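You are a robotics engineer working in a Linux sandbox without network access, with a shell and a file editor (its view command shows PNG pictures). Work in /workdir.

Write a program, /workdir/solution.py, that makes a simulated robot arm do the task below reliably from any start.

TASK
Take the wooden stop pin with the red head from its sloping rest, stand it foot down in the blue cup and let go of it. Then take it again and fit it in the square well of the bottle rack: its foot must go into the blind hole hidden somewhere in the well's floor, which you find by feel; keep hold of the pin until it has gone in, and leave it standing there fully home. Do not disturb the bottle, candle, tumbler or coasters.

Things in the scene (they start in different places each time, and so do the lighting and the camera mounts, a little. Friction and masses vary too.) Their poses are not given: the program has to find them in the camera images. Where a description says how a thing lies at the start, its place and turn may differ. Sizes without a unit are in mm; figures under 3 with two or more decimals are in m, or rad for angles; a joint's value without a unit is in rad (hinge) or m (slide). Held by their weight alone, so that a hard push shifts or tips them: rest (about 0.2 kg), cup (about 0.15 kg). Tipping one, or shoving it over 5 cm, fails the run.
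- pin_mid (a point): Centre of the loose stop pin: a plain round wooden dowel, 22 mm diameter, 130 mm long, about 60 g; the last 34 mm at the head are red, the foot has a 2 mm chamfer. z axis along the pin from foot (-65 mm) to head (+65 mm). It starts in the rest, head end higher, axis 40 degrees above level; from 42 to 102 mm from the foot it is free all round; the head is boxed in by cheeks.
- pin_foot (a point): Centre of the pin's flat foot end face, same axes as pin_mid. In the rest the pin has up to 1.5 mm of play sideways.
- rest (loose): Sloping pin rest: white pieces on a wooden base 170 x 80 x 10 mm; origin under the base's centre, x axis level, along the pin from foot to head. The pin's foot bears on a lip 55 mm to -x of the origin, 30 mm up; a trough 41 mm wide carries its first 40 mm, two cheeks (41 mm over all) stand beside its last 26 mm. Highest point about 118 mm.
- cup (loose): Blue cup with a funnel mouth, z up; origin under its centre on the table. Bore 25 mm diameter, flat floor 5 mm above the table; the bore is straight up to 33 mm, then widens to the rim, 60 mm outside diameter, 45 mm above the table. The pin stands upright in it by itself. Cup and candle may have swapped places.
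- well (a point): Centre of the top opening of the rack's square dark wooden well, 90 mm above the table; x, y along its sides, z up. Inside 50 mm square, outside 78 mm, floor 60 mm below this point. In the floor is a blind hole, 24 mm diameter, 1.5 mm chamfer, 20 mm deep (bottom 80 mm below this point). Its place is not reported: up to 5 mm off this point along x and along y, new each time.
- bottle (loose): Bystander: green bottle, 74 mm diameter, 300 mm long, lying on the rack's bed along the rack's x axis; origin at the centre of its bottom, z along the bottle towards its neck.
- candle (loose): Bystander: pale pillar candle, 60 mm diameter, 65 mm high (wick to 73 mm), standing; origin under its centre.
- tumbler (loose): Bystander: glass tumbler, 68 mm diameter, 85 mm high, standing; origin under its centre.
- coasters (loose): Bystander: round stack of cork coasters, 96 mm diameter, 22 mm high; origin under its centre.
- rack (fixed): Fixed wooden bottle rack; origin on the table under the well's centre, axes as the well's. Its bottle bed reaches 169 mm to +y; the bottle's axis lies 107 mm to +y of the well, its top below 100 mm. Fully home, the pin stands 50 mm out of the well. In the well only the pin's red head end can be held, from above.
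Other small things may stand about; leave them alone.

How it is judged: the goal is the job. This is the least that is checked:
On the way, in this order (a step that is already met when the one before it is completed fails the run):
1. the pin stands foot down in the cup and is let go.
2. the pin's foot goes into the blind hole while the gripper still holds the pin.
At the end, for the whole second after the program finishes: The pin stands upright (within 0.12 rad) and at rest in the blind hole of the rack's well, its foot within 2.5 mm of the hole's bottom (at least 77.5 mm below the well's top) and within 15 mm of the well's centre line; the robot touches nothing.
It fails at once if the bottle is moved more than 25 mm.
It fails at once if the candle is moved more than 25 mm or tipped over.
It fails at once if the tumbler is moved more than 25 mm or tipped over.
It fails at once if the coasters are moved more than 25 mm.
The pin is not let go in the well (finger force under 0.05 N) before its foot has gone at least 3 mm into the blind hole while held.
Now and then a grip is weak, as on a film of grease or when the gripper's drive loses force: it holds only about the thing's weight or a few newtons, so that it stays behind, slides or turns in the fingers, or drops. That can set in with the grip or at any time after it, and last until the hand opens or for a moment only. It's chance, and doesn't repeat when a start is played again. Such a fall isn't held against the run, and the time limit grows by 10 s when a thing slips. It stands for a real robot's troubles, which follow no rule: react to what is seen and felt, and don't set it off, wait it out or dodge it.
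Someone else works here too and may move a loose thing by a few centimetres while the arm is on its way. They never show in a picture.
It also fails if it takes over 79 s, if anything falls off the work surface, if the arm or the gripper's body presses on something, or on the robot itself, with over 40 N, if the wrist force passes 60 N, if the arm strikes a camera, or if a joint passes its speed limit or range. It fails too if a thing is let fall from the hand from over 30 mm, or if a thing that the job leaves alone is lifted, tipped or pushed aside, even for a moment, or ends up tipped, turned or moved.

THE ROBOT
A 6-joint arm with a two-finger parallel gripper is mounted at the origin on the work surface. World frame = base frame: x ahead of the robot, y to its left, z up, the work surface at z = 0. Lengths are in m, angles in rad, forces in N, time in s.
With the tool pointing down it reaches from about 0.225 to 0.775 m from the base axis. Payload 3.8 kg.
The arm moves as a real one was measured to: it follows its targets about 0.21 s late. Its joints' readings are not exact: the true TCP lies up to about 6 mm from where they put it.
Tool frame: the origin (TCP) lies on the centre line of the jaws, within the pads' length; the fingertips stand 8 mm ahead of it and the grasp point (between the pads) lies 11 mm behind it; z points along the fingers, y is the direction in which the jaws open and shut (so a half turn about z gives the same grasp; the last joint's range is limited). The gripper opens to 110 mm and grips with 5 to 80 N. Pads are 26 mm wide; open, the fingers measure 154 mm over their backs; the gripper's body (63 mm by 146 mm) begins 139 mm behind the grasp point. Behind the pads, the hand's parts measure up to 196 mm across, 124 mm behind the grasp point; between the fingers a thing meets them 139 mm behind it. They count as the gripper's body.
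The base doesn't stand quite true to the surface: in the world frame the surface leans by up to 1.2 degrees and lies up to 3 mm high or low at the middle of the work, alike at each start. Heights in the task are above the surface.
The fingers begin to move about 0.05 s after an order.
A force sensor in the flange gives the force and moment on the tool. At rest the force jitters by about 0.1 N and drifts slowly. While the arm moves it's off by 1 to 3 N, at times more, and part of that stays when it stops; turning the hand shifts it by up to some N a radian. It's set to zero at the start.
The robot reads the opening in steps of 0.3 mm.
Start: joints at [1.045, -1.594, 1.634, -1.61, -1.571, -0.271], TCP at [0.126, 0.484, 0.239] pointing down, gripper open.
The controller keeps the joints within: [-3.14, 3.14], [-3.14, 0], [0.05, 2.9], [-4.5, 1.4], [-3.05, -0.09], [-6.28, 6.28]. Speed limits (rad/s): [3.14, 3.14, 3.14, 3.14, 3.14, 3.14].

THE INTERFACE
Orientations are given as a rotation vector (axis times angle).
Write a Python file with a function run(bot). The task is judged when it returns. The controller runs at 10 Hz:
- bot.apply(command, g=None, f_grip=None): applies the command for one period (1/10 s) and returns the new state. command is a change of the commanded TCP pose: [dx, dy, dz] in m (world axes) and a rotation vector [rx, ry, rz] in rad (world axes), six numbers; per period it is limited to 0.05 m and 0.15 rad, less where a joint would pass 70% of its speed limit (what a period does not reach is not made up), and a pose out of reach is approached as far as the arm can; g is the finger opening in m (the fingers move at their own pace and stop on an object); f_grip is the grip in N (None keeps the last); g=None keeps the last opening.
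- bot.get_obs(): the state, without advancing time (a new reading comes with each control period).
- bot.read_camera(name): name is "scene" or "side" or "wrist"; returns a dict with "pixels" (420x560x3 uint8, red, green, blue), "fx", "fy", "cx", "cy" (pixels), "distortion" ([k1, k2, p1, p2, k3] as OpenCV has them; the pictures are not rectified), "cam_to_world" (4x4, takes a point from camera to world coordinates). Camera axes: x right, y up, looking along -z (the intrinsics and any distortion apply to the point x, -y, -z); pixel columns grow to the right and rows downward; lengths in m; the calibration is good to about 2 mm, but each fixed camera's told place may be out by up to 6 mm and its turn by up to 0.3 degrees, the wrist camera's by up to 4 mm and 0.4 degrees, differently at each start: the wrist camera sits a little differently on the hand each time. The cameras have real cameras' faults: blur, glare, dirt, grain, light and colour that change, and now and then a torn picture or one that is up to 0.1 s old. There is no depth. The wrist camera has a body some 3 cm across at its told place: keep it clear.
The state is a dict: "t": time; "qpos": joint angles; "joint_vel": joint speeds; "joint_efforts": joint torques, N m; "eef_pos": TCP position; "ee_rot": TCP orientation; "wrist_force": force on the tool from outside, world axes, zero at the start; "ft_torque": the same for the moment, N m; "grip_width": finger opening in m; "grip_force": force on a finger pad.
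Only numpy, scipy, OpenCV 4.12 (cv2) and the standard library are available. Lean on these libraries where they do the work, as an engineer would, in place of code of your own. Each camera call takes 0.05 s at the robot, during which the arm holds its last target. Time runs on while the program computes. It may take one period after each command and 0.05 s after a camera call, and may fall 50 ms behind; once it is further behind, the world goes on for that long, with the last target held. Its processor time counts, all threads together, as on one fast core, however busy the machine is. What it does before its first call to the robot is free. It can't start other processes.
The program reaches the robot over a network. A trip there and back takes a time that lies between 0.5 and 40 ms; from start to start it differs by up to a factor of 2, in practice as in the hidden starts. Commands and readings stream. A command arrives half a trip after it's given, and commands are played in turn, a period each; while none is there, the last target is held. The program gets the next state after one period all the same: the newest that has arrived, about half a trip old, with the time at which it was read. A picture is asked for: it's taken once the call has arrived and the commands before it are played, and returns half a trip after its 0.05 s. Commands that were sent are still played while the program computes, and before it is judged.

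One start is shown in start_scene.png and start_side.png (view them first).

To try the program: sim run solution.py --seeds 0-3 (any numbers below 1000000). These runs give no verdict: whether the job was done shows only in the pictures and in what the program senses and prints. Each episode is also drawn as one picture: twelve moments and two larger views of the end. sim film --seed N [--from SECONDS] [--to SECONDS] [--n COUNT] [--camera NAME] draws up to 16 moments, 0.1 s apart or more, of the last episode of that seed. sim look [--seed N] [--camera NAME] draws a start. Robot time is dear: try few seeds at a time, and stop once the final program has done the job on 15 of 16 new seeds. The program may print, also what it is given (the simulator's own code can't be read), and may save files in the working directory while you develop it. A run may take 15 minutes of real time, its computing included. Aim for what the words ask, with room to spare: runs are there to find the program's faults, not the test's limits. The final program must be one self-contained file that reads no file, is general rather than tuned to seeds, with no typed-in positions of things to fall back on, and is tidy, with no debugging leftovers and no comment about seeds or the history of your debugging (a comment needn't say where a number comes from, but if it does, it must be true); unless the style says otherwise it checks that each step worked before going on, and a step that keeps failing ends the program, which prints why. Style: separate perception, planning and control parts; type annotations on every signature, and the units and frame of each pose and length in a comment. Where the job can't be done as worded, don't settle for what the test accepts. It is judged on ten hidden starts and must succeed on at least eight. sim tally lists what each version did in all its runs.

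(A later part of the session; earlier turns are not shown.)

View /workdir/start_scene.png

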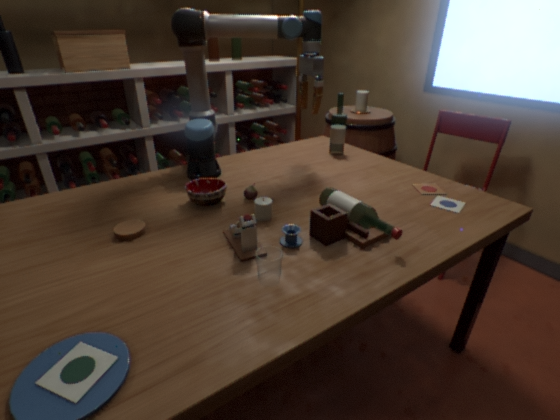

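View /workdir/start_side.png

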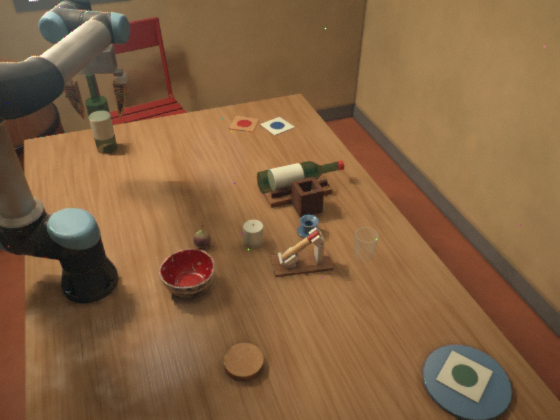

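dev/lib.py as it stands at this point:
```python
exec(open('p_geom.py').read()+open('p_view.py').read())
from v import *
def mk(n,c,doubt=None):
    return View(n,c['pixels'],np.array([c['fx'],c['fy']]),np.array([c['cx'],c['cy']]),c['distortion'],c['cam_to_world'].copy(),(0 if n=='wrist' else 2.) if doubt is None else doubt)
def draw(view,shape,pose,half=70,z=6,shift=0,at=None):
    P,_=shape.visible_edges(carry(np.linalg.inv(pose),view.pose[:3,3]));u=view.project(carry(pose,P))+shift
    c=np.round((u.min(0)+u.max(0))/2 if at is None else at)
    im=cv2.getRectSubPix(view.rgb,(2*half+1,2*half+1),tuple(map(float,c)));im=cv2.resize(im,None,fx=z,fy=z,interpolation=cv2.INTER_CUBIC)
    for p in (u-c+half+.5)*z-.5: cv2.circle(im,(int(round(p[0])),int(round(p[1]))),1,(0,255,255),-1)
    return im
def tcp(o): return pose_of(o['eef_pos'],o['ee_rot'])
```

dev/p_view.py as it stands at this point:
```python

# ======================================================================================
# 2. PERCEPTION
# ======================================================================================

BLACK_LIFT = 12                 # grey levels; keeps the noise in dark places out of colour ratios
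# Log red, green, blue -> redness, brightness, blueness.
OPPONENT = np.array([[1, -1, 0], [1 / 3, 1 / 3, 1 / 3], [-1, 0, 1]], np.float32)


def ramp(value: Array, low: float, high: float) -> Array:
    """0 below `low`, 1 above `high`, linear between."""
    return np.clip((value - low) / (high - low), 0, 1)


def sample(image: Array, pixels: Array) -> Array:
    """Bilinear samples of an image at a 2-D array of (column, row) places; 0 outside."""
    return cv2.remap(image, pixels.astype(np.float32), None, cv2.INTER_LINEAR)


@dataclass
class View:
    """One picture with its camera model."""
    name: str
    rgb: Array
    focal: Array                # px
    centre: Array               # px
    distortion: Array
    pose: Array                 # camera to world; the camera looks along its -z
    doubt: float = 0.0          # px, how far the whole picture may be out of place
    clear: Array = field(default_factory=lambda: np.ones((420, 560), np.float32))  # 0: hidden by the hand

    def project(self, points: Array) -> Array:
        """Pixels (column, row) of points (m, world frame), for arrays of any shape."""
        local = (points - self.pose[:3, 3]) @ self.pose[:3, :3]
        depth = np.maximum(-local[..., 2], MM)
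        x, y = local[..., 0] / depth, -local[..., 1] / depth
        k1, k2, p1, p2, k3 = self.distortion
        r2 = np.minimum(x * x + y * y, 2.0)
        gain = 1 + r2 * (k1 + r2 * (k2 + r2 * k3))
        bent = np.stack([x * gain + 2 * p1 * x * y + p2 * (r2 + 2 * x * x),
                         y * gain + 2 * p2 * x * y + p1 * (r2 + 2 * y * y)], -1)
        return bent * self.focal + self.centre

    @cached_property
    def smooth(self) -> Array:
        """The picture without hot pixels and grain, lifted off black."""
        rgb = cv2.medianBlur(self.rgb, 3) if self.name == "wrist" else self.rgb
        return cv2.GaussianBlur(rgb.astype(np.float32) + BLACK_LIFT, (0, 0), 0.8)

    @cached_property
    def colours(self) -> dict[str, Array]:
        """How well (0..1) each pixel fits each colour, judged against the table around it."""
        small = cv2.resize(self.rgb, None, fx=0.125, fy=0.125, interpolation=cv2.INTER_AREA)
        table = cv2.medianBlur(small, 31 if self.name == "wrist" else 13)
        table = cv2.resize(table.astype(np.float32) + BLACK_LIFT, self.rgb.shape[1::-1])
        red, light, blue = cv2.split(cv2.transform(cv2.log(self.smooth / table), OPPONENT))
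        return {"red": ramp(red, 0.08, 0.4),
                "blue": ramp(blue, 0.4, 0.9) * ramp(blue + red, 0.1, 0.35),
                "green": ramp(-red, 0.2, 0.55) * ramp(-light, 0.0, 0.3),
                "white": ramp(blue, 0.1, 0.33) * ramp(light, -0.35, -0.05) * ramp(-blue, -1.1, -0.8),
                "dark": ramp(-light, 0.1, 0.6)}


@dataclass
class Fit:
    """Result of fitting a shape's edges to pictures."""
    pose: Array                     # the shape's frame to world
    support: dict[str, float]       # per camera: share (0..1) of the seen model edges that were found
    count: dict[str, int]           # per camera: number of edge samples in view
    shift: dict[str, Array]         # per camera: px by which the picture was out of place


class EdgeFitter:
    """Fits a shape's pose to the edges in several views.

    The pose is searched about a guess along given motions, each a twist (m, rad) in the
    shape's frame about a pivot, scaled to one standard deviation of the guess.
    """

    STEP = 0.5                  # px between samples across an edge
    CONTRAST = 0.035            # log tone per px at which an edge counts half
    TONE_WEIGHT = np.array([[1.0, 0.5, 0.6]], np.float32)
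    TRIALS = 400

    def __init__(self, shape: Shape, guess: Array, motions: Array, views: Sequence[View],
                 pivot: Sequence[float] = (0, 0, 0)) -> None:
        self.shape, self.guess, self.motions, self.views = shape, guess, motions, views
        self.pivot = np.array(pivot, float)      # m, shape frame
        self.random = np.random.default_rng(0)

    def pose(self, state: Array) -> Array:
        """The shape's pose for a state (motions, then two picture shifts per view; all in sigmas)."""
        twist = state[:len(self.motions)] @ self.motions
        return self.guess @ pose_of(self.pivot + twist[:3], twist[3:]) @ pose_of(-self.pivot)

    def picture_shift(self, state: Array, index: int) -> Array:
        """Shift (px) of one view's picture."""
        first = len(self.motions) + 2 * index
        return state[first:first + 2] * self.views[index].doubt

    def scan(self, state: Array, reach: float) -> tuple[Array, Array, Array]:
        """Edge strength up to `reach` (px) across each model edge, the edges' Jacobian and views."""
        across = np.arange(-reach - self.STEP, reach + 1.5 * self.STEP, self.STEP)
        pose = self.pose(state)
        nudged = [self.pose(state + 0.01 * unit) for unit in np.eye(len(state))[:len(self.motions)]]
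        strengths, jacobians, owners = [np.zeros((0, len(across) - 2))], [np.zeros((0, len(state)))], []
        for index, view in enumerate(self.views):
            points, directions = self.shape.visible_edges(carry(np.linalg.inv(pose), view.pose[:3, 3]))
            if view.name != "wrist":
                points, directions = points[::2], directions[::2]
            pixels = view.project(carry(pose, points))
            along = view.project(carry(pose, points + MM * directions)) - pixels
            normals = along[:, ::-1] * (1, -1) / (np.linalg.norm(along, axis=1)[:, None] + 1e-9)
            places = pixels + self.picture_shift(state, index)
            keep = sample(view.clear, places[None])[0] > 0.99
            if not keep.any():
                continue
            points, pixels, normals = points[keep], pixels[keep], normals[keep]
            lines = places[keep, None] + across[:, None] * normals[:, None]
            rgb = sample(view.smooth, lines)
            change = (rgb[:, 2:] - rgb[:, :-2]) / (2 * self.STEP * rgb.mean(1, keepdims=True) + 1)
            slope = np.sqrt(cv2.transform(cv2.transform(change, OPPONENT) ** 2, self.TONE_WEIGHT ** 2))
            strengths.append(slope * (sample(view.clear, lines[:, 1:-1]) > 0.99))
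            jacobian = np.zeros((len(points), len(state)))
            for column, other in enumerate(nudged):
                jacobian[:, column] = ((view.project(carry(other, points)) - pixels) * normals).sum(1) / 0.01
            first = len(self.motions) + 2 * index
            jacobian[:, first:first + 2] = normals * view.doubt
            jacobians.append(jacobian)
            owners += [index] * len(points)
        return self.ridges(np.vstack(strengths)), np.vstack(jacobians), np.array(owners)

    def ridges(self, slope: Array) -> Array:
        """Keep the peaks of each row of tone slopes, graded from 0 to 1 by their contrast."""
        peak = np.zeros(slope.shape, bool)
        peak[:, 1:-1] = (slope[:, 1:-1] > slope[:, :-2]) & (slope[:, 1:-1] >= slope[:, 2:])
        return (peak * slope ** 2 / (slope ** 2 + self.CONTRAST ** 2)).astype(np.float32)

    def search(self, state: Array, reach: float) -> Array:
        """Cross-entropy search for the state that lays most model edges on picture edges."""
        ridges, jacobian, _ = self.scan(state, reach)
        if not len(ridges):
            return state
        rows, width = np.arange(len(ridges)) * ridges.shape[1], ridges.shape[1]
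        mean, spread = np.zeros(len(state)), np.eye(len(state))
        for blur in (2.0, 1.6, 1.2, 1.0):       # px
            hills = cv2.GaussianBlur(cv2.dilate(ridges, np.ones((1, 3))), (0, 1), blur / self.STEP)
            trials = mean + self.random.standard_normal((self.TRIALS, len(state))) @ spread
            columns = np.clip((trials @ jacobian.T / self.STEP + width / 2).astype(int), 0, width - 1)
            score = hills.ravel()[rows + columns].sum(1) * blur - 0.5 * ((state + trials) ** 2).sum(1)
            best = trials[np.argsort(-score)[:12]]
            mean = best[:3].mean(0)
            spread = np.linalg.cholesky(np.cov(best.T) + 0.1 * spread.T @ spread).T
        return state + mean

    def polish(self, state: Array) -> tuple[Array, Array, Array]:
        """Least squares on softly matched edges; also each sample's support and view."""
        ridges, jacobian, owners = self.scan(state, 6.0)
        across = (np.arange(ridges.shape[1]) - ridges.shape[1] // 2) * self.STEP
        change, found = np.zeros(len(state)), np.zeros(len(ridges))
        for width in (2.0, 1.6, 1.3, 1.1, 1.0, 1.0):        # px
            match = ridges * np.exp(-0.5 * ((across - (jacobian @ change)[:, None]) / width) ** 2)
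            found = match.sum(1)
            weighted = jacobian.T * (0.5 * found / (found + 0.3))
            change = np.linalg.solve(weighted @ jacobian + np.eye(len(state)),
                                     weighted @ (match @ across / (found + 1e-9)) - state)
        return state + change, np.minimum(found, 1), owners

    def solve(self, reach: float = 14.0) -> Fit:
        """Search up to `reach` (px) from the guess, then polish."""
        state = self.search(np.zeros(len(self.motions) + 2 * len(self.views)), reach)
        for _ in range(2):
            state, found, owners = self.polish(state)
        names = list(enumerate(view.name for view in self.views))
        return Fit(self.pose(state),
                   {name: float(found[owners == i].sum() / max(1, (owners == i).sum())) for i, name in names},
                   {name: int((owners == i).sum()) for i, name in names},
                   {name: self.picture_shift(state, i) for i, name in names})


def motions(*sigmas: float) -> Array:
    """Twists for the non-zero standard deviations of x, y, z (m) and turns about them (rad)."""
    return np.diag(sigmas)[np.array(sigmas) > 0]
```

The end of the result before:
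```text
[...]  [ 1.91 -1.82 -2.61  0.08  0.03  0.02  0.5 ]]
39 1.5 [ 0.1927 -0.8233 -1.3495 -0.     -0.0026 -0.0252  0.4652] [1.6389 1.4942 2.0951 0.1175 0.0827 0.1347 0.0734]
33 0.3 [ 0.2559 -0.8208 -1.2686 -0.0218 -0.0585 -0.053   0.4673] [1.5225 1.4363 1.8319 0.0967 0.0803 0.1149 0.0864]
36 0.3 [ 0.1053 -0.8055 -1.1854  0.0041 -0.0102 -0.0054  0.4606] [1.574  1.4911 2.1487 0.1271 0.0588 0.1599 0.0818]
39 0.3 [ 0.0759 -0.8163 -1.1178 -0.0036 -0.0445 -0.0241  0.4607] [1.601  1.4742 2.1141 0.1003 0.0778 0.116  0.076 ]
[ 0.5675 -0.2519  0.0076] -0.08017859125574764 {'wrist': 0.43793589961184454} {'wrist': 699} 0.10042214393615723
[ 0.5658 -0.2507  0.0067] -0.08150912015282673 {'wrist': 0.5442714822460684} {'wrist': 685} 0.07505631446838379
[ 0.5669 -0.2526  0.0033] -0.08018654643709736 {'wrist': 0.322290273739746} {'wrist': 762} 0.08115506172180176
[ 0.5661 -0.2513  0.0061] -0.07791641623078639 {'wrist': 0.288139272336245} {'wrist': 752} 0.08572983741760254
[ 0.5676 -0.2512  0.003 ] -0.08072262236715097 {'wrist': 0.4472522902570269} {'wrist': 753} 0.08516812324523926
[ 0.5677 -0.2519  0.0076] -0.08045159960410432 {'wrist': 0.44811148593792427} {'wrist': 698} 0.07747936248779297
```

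```bash
cd /workdir/dev; cat > a8.py <<'EOF'
from lib import *
E,pics=last('../data/e3*')
def fingers(w,th=34,t0=1.,L=105):
    h=w*500
    return Shape([Solid(rectangle((-13,13),(s*h,s*(h+th)),-L)*MM,rectangle((-13,13),(s*h,s*(h+t0)),8)*MM) for s in(1,-1)])
Ds=[]
for n,c,o in pics[2:]:
    v=mk(n,c)
    f=EdgeFitter(fingers(o['grip_width']-.0003),tcp(o),motions(.002,.002,.002,.003,.003,.003),[v],(-.074,.007,-.213)).solve(12)
    D=np.linalg.inv(tcp(o))@f.pose;print(D[:3,3]*1000,np.degrees(turn_between(np.eye(4),D)),f.support,o['grip_width']);Ds.append(D)
D=Ds[0]
V=[mk(n,c) for n,c,o in pics]
for v,(n,c,o) in zip(V,pics):
    if n=='wrist': v.pose=tcp(o)@np.linalg.inv(D)@np.linalg.inv(tcp(o))@v.pose
pickle.dump([v.pose for v in V],open('poses.pkl','wb'))
well=Shape([box((-39,39),(-39,39),(0,90))],[rectangle((-25,25),(-25,25),90)*MM])
ims=[]
for i in (3,4,5,6,7,8):
    f=EdgeFitter(well,pose_of((.54,.09,0),(0,0,.06)),motions(.005,.005,.004,0,0,.08),[V[i]]).solve(20)
    print(f.pose[:3,3],yaw_of(f.pose),f.support);ims.append(draw(V[i],well,f.pose,70,3))
cup=Shape([cone((35,35),(0,5)),cone((16,16),(5,30)),cone((16,30),(30,43)),cone((30,30),(43,45))],[circle(12.5,33)*MM])
for i in (3,4,5,6,7,8,9,10,11,16):
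    f=EdgeFitter(cup,pose_of((.663,.083,0)),motions(.005,.005,.004,0,0,0),[V[i]]).solve(20)
    print(f.pose[:3,3],f.support);ims.append(cv2.resize(draw(V[i],cup,f.pose,40,6),ims[0].shape[:2]))
sheet(ims,'../pics/t.png',4)
EOF
python3 a8.py
```

View /workdir/pics/t.png

```text
[-0.3013 -0.4357 -4.9825] [-0.1066  0.0629 -0.2131] {'wrist': 0.5279716523728931} 0.1104
[ 0.1258 -0.7602 -4.4505] [-0.1406 -0.0052 -0.1416] {'wrist': 0.4653596624107263} 0.1104
[-0.595  -0.638   0.3995] [ 0.0454 -0.0066 -0.0254] {'wrist': 0.3859458515652033} 0.1104
[-0.5553 -1.2948  0.0363] [-0.1281  0.0054 -0.2163] {'wrist': 0.42244259614023} 0.1104
[ 0.3739 -0.8693 -1.3951] [-0.2126 -0.0593  0.0506] {'wrist': 0.481168203839595} 0.1104
[-0.4756 -1.2888 -4.8267] [-0.0834  0.0245  0.0019] {'wrist': 0.48173579161354546} 0.1104
[-0.4737 -1.4627 -4.973 ] [-0.0532  0.0716 -0.0227] {'wrist': 0.492565145054599} 0.1104
[-0.0139 -1.0402  1.4444] [-0.1151  0.0823  0.0218] {'wrist': 0.39703212063044035} 0.070035
[-0.9039 -1.2397 -1.515 ] [-0.1863  0.0103 -0.039 ] {'wrist': 0.4483618772536884} 0.070035
[-0.3593 -1.3972 -0.0458] [-0.0283  0.0337 -0.1552] {'wrist': 0.46557431908211283} 0.110055
[-0.3364 -0.9799 -4.8435] [-0.0982 -0.004  -0.1035] {'wrist': 0.5244074256960037} 0.110055
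[-0.3254 -1.171  -5.1223] [-0.0498  0.0235 -0.0273] {'wrist': 0.5341370142618127} 0.110055
[ 0.2688 -0.7805 -4.0653] [-0.1679 -0.0173 -0.1007] {'wrist': 0.4713350152545786} 0.110055
[-1.3498 -0.8823 -0.8865] [-0.0819  0.0784 -0.1021] {'wrist': 0.3337745767526788} 0.110055
[ 0.6318 -1.2939 -3.6171] [-0.0357  0.0565  0.104 ] {'wrist': 0.5212507728597239} 0.110055
[-0.497  -0.9721 -5.0973] [-0.1422  0.0291 -0.0588] {'wrist': 0.5179552431481012} 0.070035
[ 0.5443  0.1004 -0.0089] 0.07538425880376634 {'wrist': 0.39031496811027283}
[ 0.5448  0.1001 -0.009 ] 0.08752357136625759 {'wrist': 0.3829198167913047}
[ 0.5443  0.0887 -0.0059] 0.06698054076431542 {'wrist': 0.2979101775639812}
[ 0.5443  0.0873 -0.0013] 0.058284224080938106 {'wrist': 0.2728181936460681}
[ 0.5434  0.1022 -0.0052] 0.06768342092132076 {'wrist': 0.42473991605526806}
[ 0.5444  0.1027 -0.0019] 0.059581843471280815 {'wrist': 0.29982839953974605}
[ 0.6629  0.0952 -0.0108] {'wrist': 0.6673628530355882}
[ 0.6638  0.0948 -0.0117] {'wrist': 0.6494258816546511}
[ 0.6618  0.097  -0.0111] {'wrist': 0.6581222935939013}
[ 0.6636  0.0995 -0.0135] {'wrist': 0.731714646215939}
[ 0.6631  0.0967 -0.0118] {'wrist': 0.6496776945291205}
[0.6728 0.0941 0.0014] {'wrist': 0.5102212115647523}
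[ 0.6593  0.0976 -0.0092] {'wrist': 0.4993639315446268}
[ 0.6683  0.0988 -0.0152] {'wrist': 0.6588562449728314}
[0.6723 0.0944 0.0016] {'wrist': 0.5020715439759996}
[ 0.6638  0.1024 -0.0009] {'wrist': 0.6422849991168323}
```

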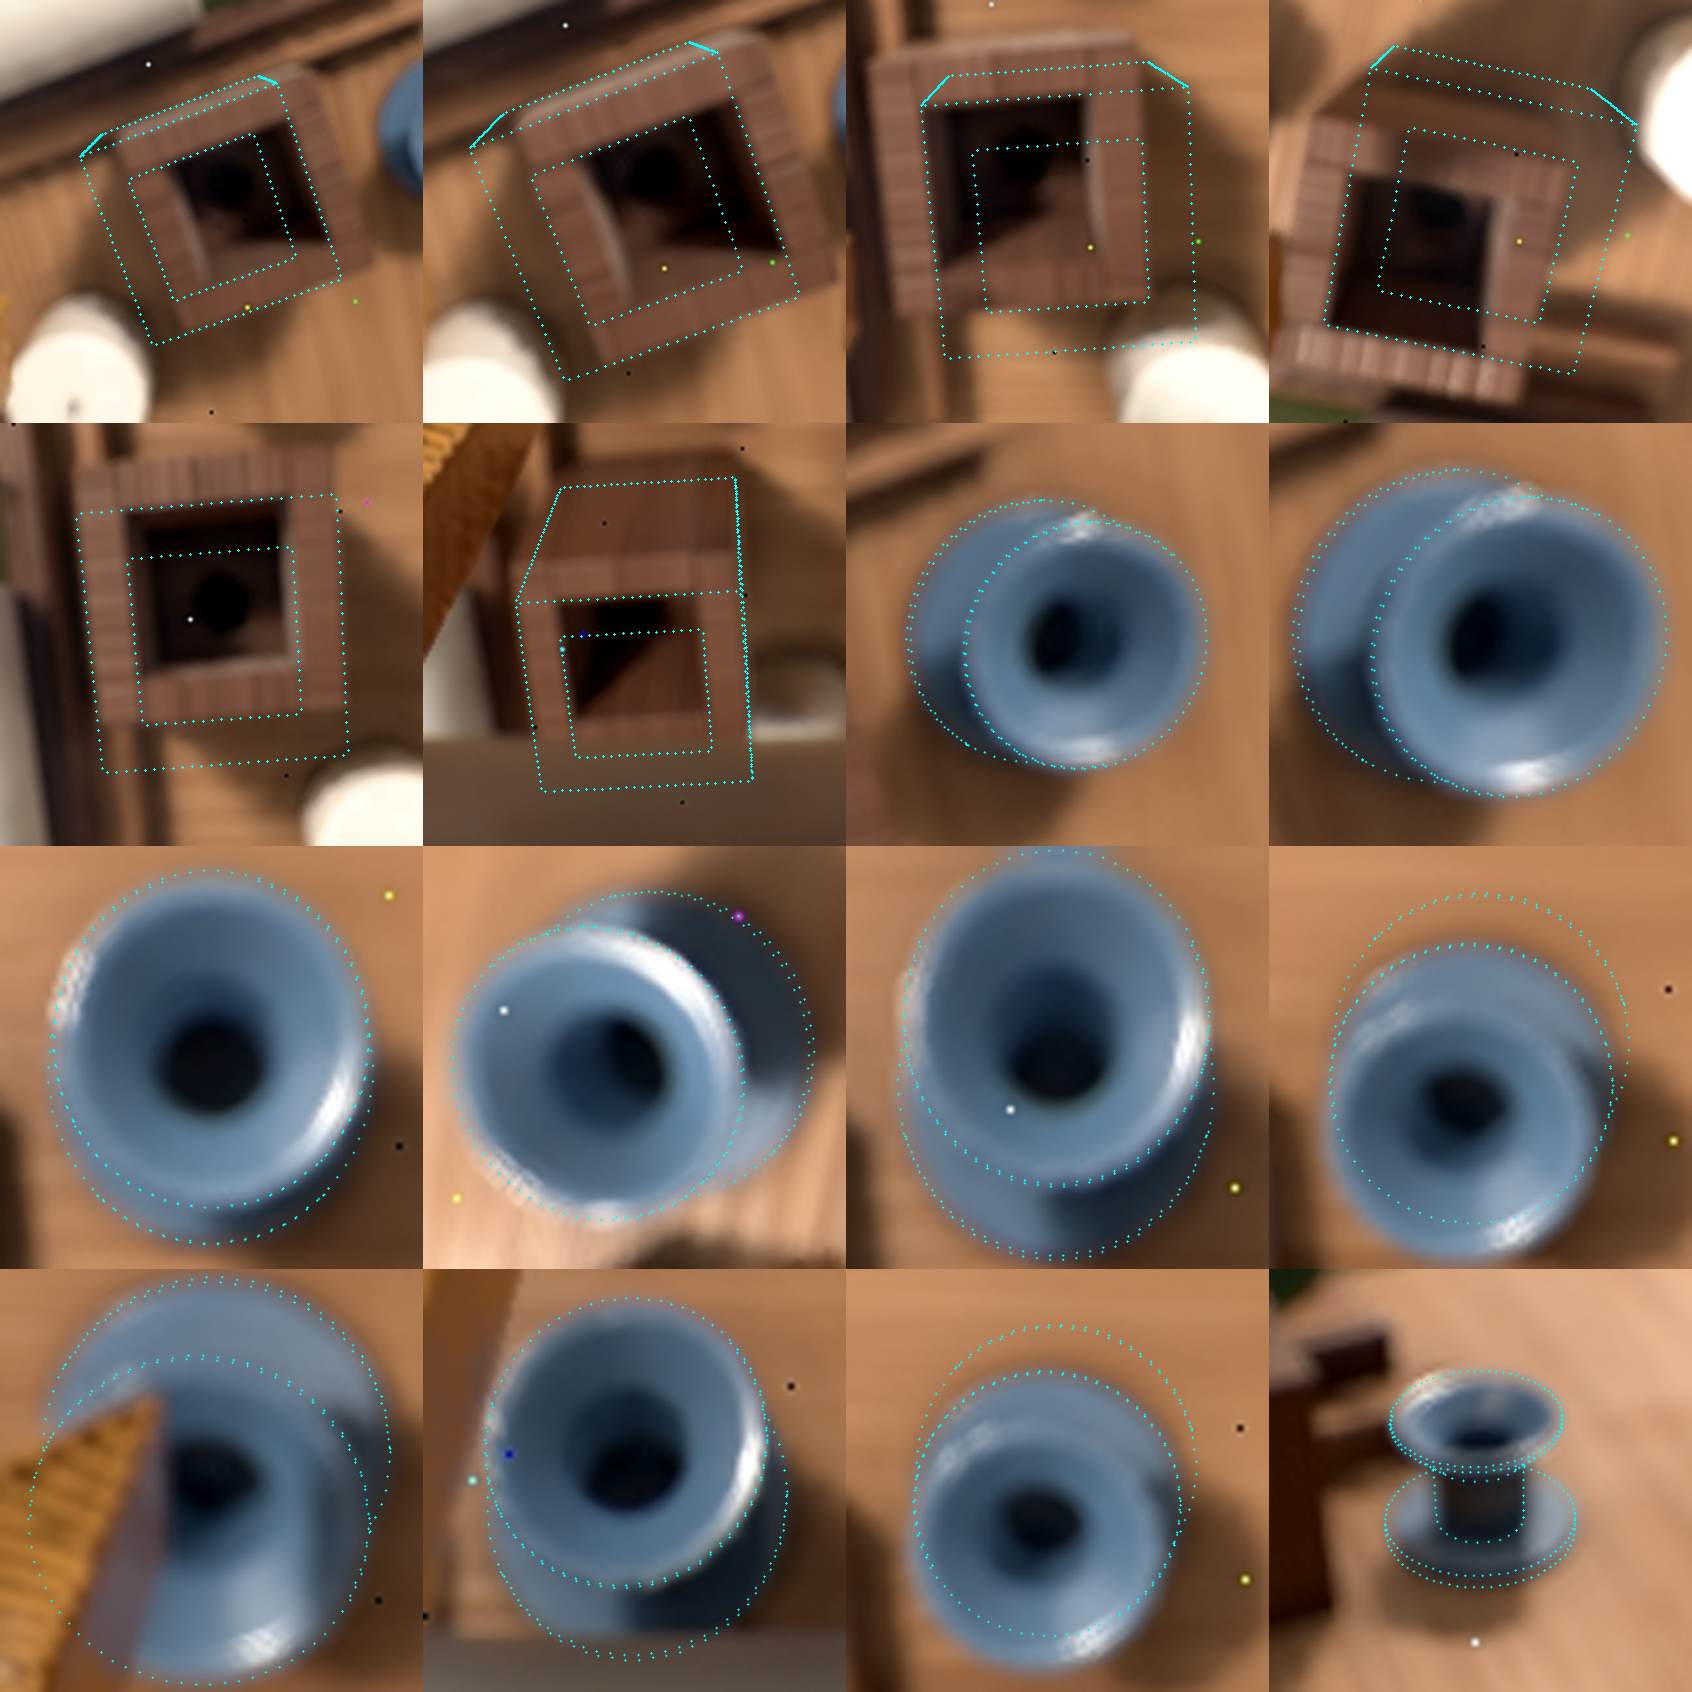

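```bash
cd /workdir/dev; python3 - <<'EOF'
s=open('p_view.py').read()
a=s.index('    def search(self');b=s.index('    def polish')
s=s[:a]+'''    def search(self, state: Array, reach: float) -> Array:
        """Evolve a population of states towards the one with most model edges on picture edges."""
        ridges, jacobian, _ = self.scan(state, reach)
        if not len(ridges):
            return state
        stride = 1 + len(ridges) // self.SEARCH_SAMPLES
        ridges, jacobian = ridges[::stride], jacobian[::stride].astype(np.float32)
        width = ridges.shape[1]
        rows = np.arange(len(ridges), dtype=np.int32) * width
        stiffness = jacobian.T @ jacobian / len(jacobian)
        trials = 1.3 * self.random.standard_normal((2500, len(state))) - state
        for blur in (2.5, 2.0, 1.6, 1.3, 1.0, 0.8):     # px
            hills = cv2.GaussianBlur(ridges, (0, 1), blur / self.STEP) * (2.5 * blur / self.STEP)
            hills = np.minimum(hills, 1)
            hills[:, [0, -1]] = 0
            columns = (trials.astype(np.float32) @ jacobian.T / self.STEP + width / 2).astype(np.int32)
            score = hills.ravel()[rows + np.clip(columns, 0, width - 1)].sum(1) * stride
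            best = trials[np.argsort(((state + trials) ** 2).sum(1) - score)[:40]]
            spread = np.linalg.cholesky(np.linalg.inv(stiffness * (3 / blur) ** 2 + 4 * np.eye(len(state))))
            children = np.repeat(best, 12, 0) + self.random.standard_normal((480, len(state))) @ spread.T
            trials = np.vstack([best, children])
        return state + best[0]

'''+s[b:]
s=s.replace("TRIALS = 400","SEARCH_SAMPLES = 260")
open('p_view.py','w').write(s)
EOF
cat > a8.py <<'EOF'
from lib import *
import time
E,pics=last('../data/e3*')
def fingers(w,th=34,t0=1.,L=105):
    h=w*500
    return Shape([Solid(rectangle((-13,13),(s*h,s*(h+th)),-L)*MM,rectangle((-13,13),(s*h,s*(h+t0)),8)*MM) for s in(1,-1)])
def pads(w,L=110):
    h=w*500
    return Shape([box((-13,13),(s*h,s*(h+.01)),(-L,8)) for s in(1,-1)])
for fn in (fingers,pads):
  Ds=[]
  for n,c,o in pics[2:]:
    v=mk(n,c)
    f=EdgeFitter(fn(o['grip_width']),tcp(o),motions(.002,.002,.002,.003,.003,.003),[v],(-.074,.007,-.213)).solve(12)
    D=np.linalg.inv(tcp(o))@f.pose;print(D[:3,3]*1000,np.degrees(turn_between(np.eye(4),D)),f.support,o['grip_width']);Ds.append(D)
D=Ds[0]
V=[mk(n,c) for n,c,o in pics]
for v,(n,c,o) in zip(V,pics):
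    if n=='wrist': v.pose=tcp(o)@np.linalg.inv(D)@np.linalg.inv(tcp(o))@v.pose
pickle.dump([v.pose for v in V],open('poses.pkl','wb'))
well=Shape([box((-39,39),(-39,39),(0,90))],[rectangle((-25,25),(-25,25),90)*MM])
ims=[]
for i in ([3],[4],[5],[6],[7],[8],[3,4,5,6,7,8,16]):
    t=time.time()
    f=EdgeFitter(well,pose_of((.54,.09,0),(0,0,.06)),motions(.01,.01,.004,0,0,.08),[V[j] for j in i]).solve(30)
    print(f.pose[:3,3],yaw_of(f.pose),f.support,time.time()-t);ims.append(draw(V[i[0]],well,f.pose,70,3))
for rb in (35,33,34):
  cup=Shape([cone((rb,rb),(0,5)),cone((16,16),(5,30)),cone((16,30),(30,45))])
  for i in ([3],[4],[5],[6],[7],[8],[10],[11],[16],[3,4,5,6,7,8,10,11,16]):
    f=EdgeFitter(cup,pose_of((.663,.083,0)),motions(.01,.01,.004,0,0,0),[V[j] for j in i]).solve(25)
    print(f.pose[:3,3],f.support)
    if rb==34: ims.append(cv2.resize(draw(V[i[0]],cup,f.pose,40,6),ims[0].shape[:2]))
sheet(ims,'../pics/t.png',5)
EOF
python3 a8.py
```

View /workdir/pics/t.png

```text
[-0.101  -0.5308 -4.3594] [-0.0843  0.0376 -0.1459] {'wrist': 0.5264468236508087} 0.1104
[ 0.2849 -0.7241 -4.2706] [-0.1526 -0.0173 -0.1489] {'wrist': 0.47211149709290473} 0.1104
[ 0.1001 -0.6231 -4.2225] [-0.1752 -0.0631 -0.094 ] {'wrist': 0.44496542725250543} 0.1104
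[-0.3819 -1.3822  0.5115] [-0.0908 -0.0168 -0.1931] {'wrist': 0.42226928261168484} 0.1104
[ 0.5281 -0.8266 -0.5665] [-0.1992 -0.0946 -0.0329] {'wrist': 0.4922121623244757} 0.1104
[-0.3382 -1.3065 -4.6266] [-0.0723  0.0212 -0.0275] {'wrist': 0.4790003484887369} 0.1104
[-0.3369 -1.5295 -4.7574] [-0.0284  0.0637 -0.0253] {'wrist': 0.49248069494478963} 0.1104
[ 0.1972 -1.1131  0.9906] [-0.1143  0.0816 -0.0212] {'wrist': 0.403618264666301} 0.070035
[-0.5845 -1.2465 -0.9955] [-0.2207 -0.0067 -0.0859] {'wrist': 0.45947741983036455} 0.070035
[-0.2171 -1.5343 -4.6248] [-0.025   0.0873 -0.0269] {'wrist': 0.49974211617216885} 0.110055
[-0.2337 -1.0334 -4.6923] [-0.0865 -0.0217 -0.1178] {'wrist': 0.5242442437707641} 0.110055
[-0.0507 -1.1874 -4.8356] [-0.0448  0.0399 -0.0698] {'wrist': 0.5245298919015374} 0.110055
[ 0.4699 -0.8293 -3.887 ] [-0.1542 -0.002  -0.1156] {'wrist': 0.4635004871047609} 0.110055
[-0.0453 -0.9014 -3.9148] [-0.1248 -0.1645 -0.1071] {'wrist': 0.36220321679952644} 0.110055
[ 0.8344 -1.3206 -3.2226] [-0.0579 -0.0076  0.2541] {'wrist': 0.5152599537132577} 0.110055
[-0.1334 -1.0197 -0.0943] [-0.1337 -0.0609 -0.0541] {'wrist': 0.5016052739849275} 0.070035
[ 0.0684 -0.4932 -4.7785] [-0.0394  0.1092 -0.1438] {'wrist': 0.6157796064871935} 0.1104
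[ 0.811  -1.2256  1.2682] [-0.0506  0.0797  0.0659] {'wrist': 0.5115715630250738} 0.1104
[ 0.4959 -0.5298 -6.3862] [-0.3041  0.0146 -0.1086] {'wrist': 0.533957529430525} 0.1104
[-0.1598 -1.5417 -3.7841] [ 0.0937  0.0579 -0.1771] {'wrist': 0.5715407791926231} 0.1104
[ 0.8922 -0.994  -3.7723] [-0.1606  0.0968 -0.0174] {'wrist': 0.5945900878157682} 0.1104
[-0.1684 -1.3034 -3.8054] [-0.0304  0.0037 -0.1227] {'wrist': 0.5718628376649082} 0.1104
[-0.1096 -1.5803  0.454 ] [ 0.0713 -0.0171 -0.0329] {'wrist': 0.5580276839699264} 0.1104
[ 0.5573 -1.4555 -4.2826] [0.0147 0.2597 0.1506] {'wrist': 0.506241435591771} 0.070035
[-0.4897 -1.2381 -2.2529] [-0.1669  0.1616 -0.0941] {'wrist': 0.5719343154667226} 0.070035
[-0.1783 -1.5622  0.9721] [ 0.0669 -0.0433 -0.0523] {'wrist': 0.587937998243155} 0.110055
[-0.0261 -1.1174 -3.956 ] [-0.1018  0.0419 -0.0891] {'wrist': 0.6046326507416592} 0.110055
[-0.0199 -1.2529  0.4216] [-0.0184  0.0473 -0.0434] {'wrist': 0.6264927798542517} 0.110055
[ 1.289  -1.1541 -5.1105] [-0.0361  0.2374 -0.1276] {'wrist': 0.5729257559541373} 0.110055
[-1.5291 -0.8175 -0.3805] [ 0.0095 -0.01   -0.094 ] {'wrist': 0.37042236971001224} 0.110055
[ 1.1928 -1.2486  1.6209] [-0.0637  0.1351 -0.0341] {'wrist': 0.6052157052950247} 0.110055
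[-0.0484 -1.102  -3.545 ] [-0.0914  0.189  -0.0052] {'wrist': 0.5730174231664006} 0.070035
[ 0.5581  0.1022 -0.0081] 0.07291269724072606 {'wrist': 0.5509524377580446} 0.13300204277038574
[ 0.5584  0.1021 -0.008 ] 0.07881383825912931 {'wrist': 0.557405769206944} 0.12250638008117676
[ 0.5577  0.1035 -0.0057] 0.07357479162882634 {'wrist': 0.543690034565013} 0.117950439453125
[ 0.5571  0.1186 -0.0061] 0.06405831962145378 {'wrist': 0.3413376519930025} 0.15091896057128906
[ 0.5577  0.1034 -0.0052] 0.07155475331271172 {'wrist': 0.5455881983097601} 0.04597759246826172
[ 0.5592  0.104  -0.0041] 0.06238469776638615 {'wrist': 0.4402744877356593} 0.08329892158508301
[ 0.558   0.1032 -0.0055] 0.06796037008180028 {'wrist': 0.23439748676763056} 0.22157001495361328
[ 0.6628  0.0958 -0.0114] {'wrist': 0.7534326770491695}
[ 0.6636  0.0953 -0.0119] {'wrist': 0.7461199306892446}
[ 0.6621  0.0972 -0.0109] {'wrist': 0.6972933212865708}
[ 0.6637  0.0991 -0.0127] {'wrist': 0.7581494239717831}
[ 0.6636  0.097  -0.0125] {'wrist': 0.7431368727029795}
[ 0.6603  0.0976 -0.0087] {'wrist': 0.7291339568560996}
[ 0.6677  0.0985 -0.0134] {'wrist': 0.6732401622047892}
[ 0.6602  0.0979 -0.0087] {'wrist': 0.7200961808950499}
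[ 0.6649  0.1069 -0.0034] {'wrist': 0.6718466076266045}
[ 0.6616  0.0974 -0.0043] {'wrist': 0.30221902117775007}
[ 0.66    0.0977 -0.0041] {'wrist': 0.7525095208461576}
[ 0.6605  0.0973 -0.0053] {'wrist': 0.6959176996177793}
[ 0.6603  0.0977 -0.005 ] {'wrist': 0.6723505664902617}
[ 0.661   0.0971 -0.0063] {'wrist': 0.6322232744809079}
[ 0.6601  0.0974 -0.0053] {'wrist': 0.6743735457269127}
[ 0.6634  0.0969 -0.0018] {'wrist': 0.711651058645523}
[ 0.6648  0.0981 -0.0065] {'wrist': 0.524437991789803}
[ 0.6635  0.0971 -0.0007] {'wrist': 0.7284323530042577}
[0.6623 0.0984 0.0022] {'wrist': 0.6527072288256085}
[ 0.6613  0.0973 -0.0078] {'wrist': 0.2542139026763635}
[ 0.6613  0.0968 -0.0074] {'wrist': 0.7717060132282679}
[ 0.6621  0.0963 -0.0088] {'wrist': 0.7290824804943935}
[ 0.6613  0.0974 -0.0082] {'wrist': 0.7081644050458417}
[ 0.6624  0.098  -0.0096] {'wrist': 0.7263942338479423}
[ 0.6617  0.0972 -0.0084] {'wrist': 0.7316070536458241}
[ 0.6618  0.0973 -0.0053] {'wrist': 0.7470570110856426}
[ 0.6661  0.0983 -0.0094] {'wrist': 0.6261245156752925}
[ 0.6617  0.0976 -0.005 ] {'wrist': 0.7498473556662572}
[ 0.6637  0.1029 -0.001 ] {'wrist': 0.664477835622345}
[ 0.6614  0.0973 -0.0062] {'wrist': 0.27380659203734437}
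```

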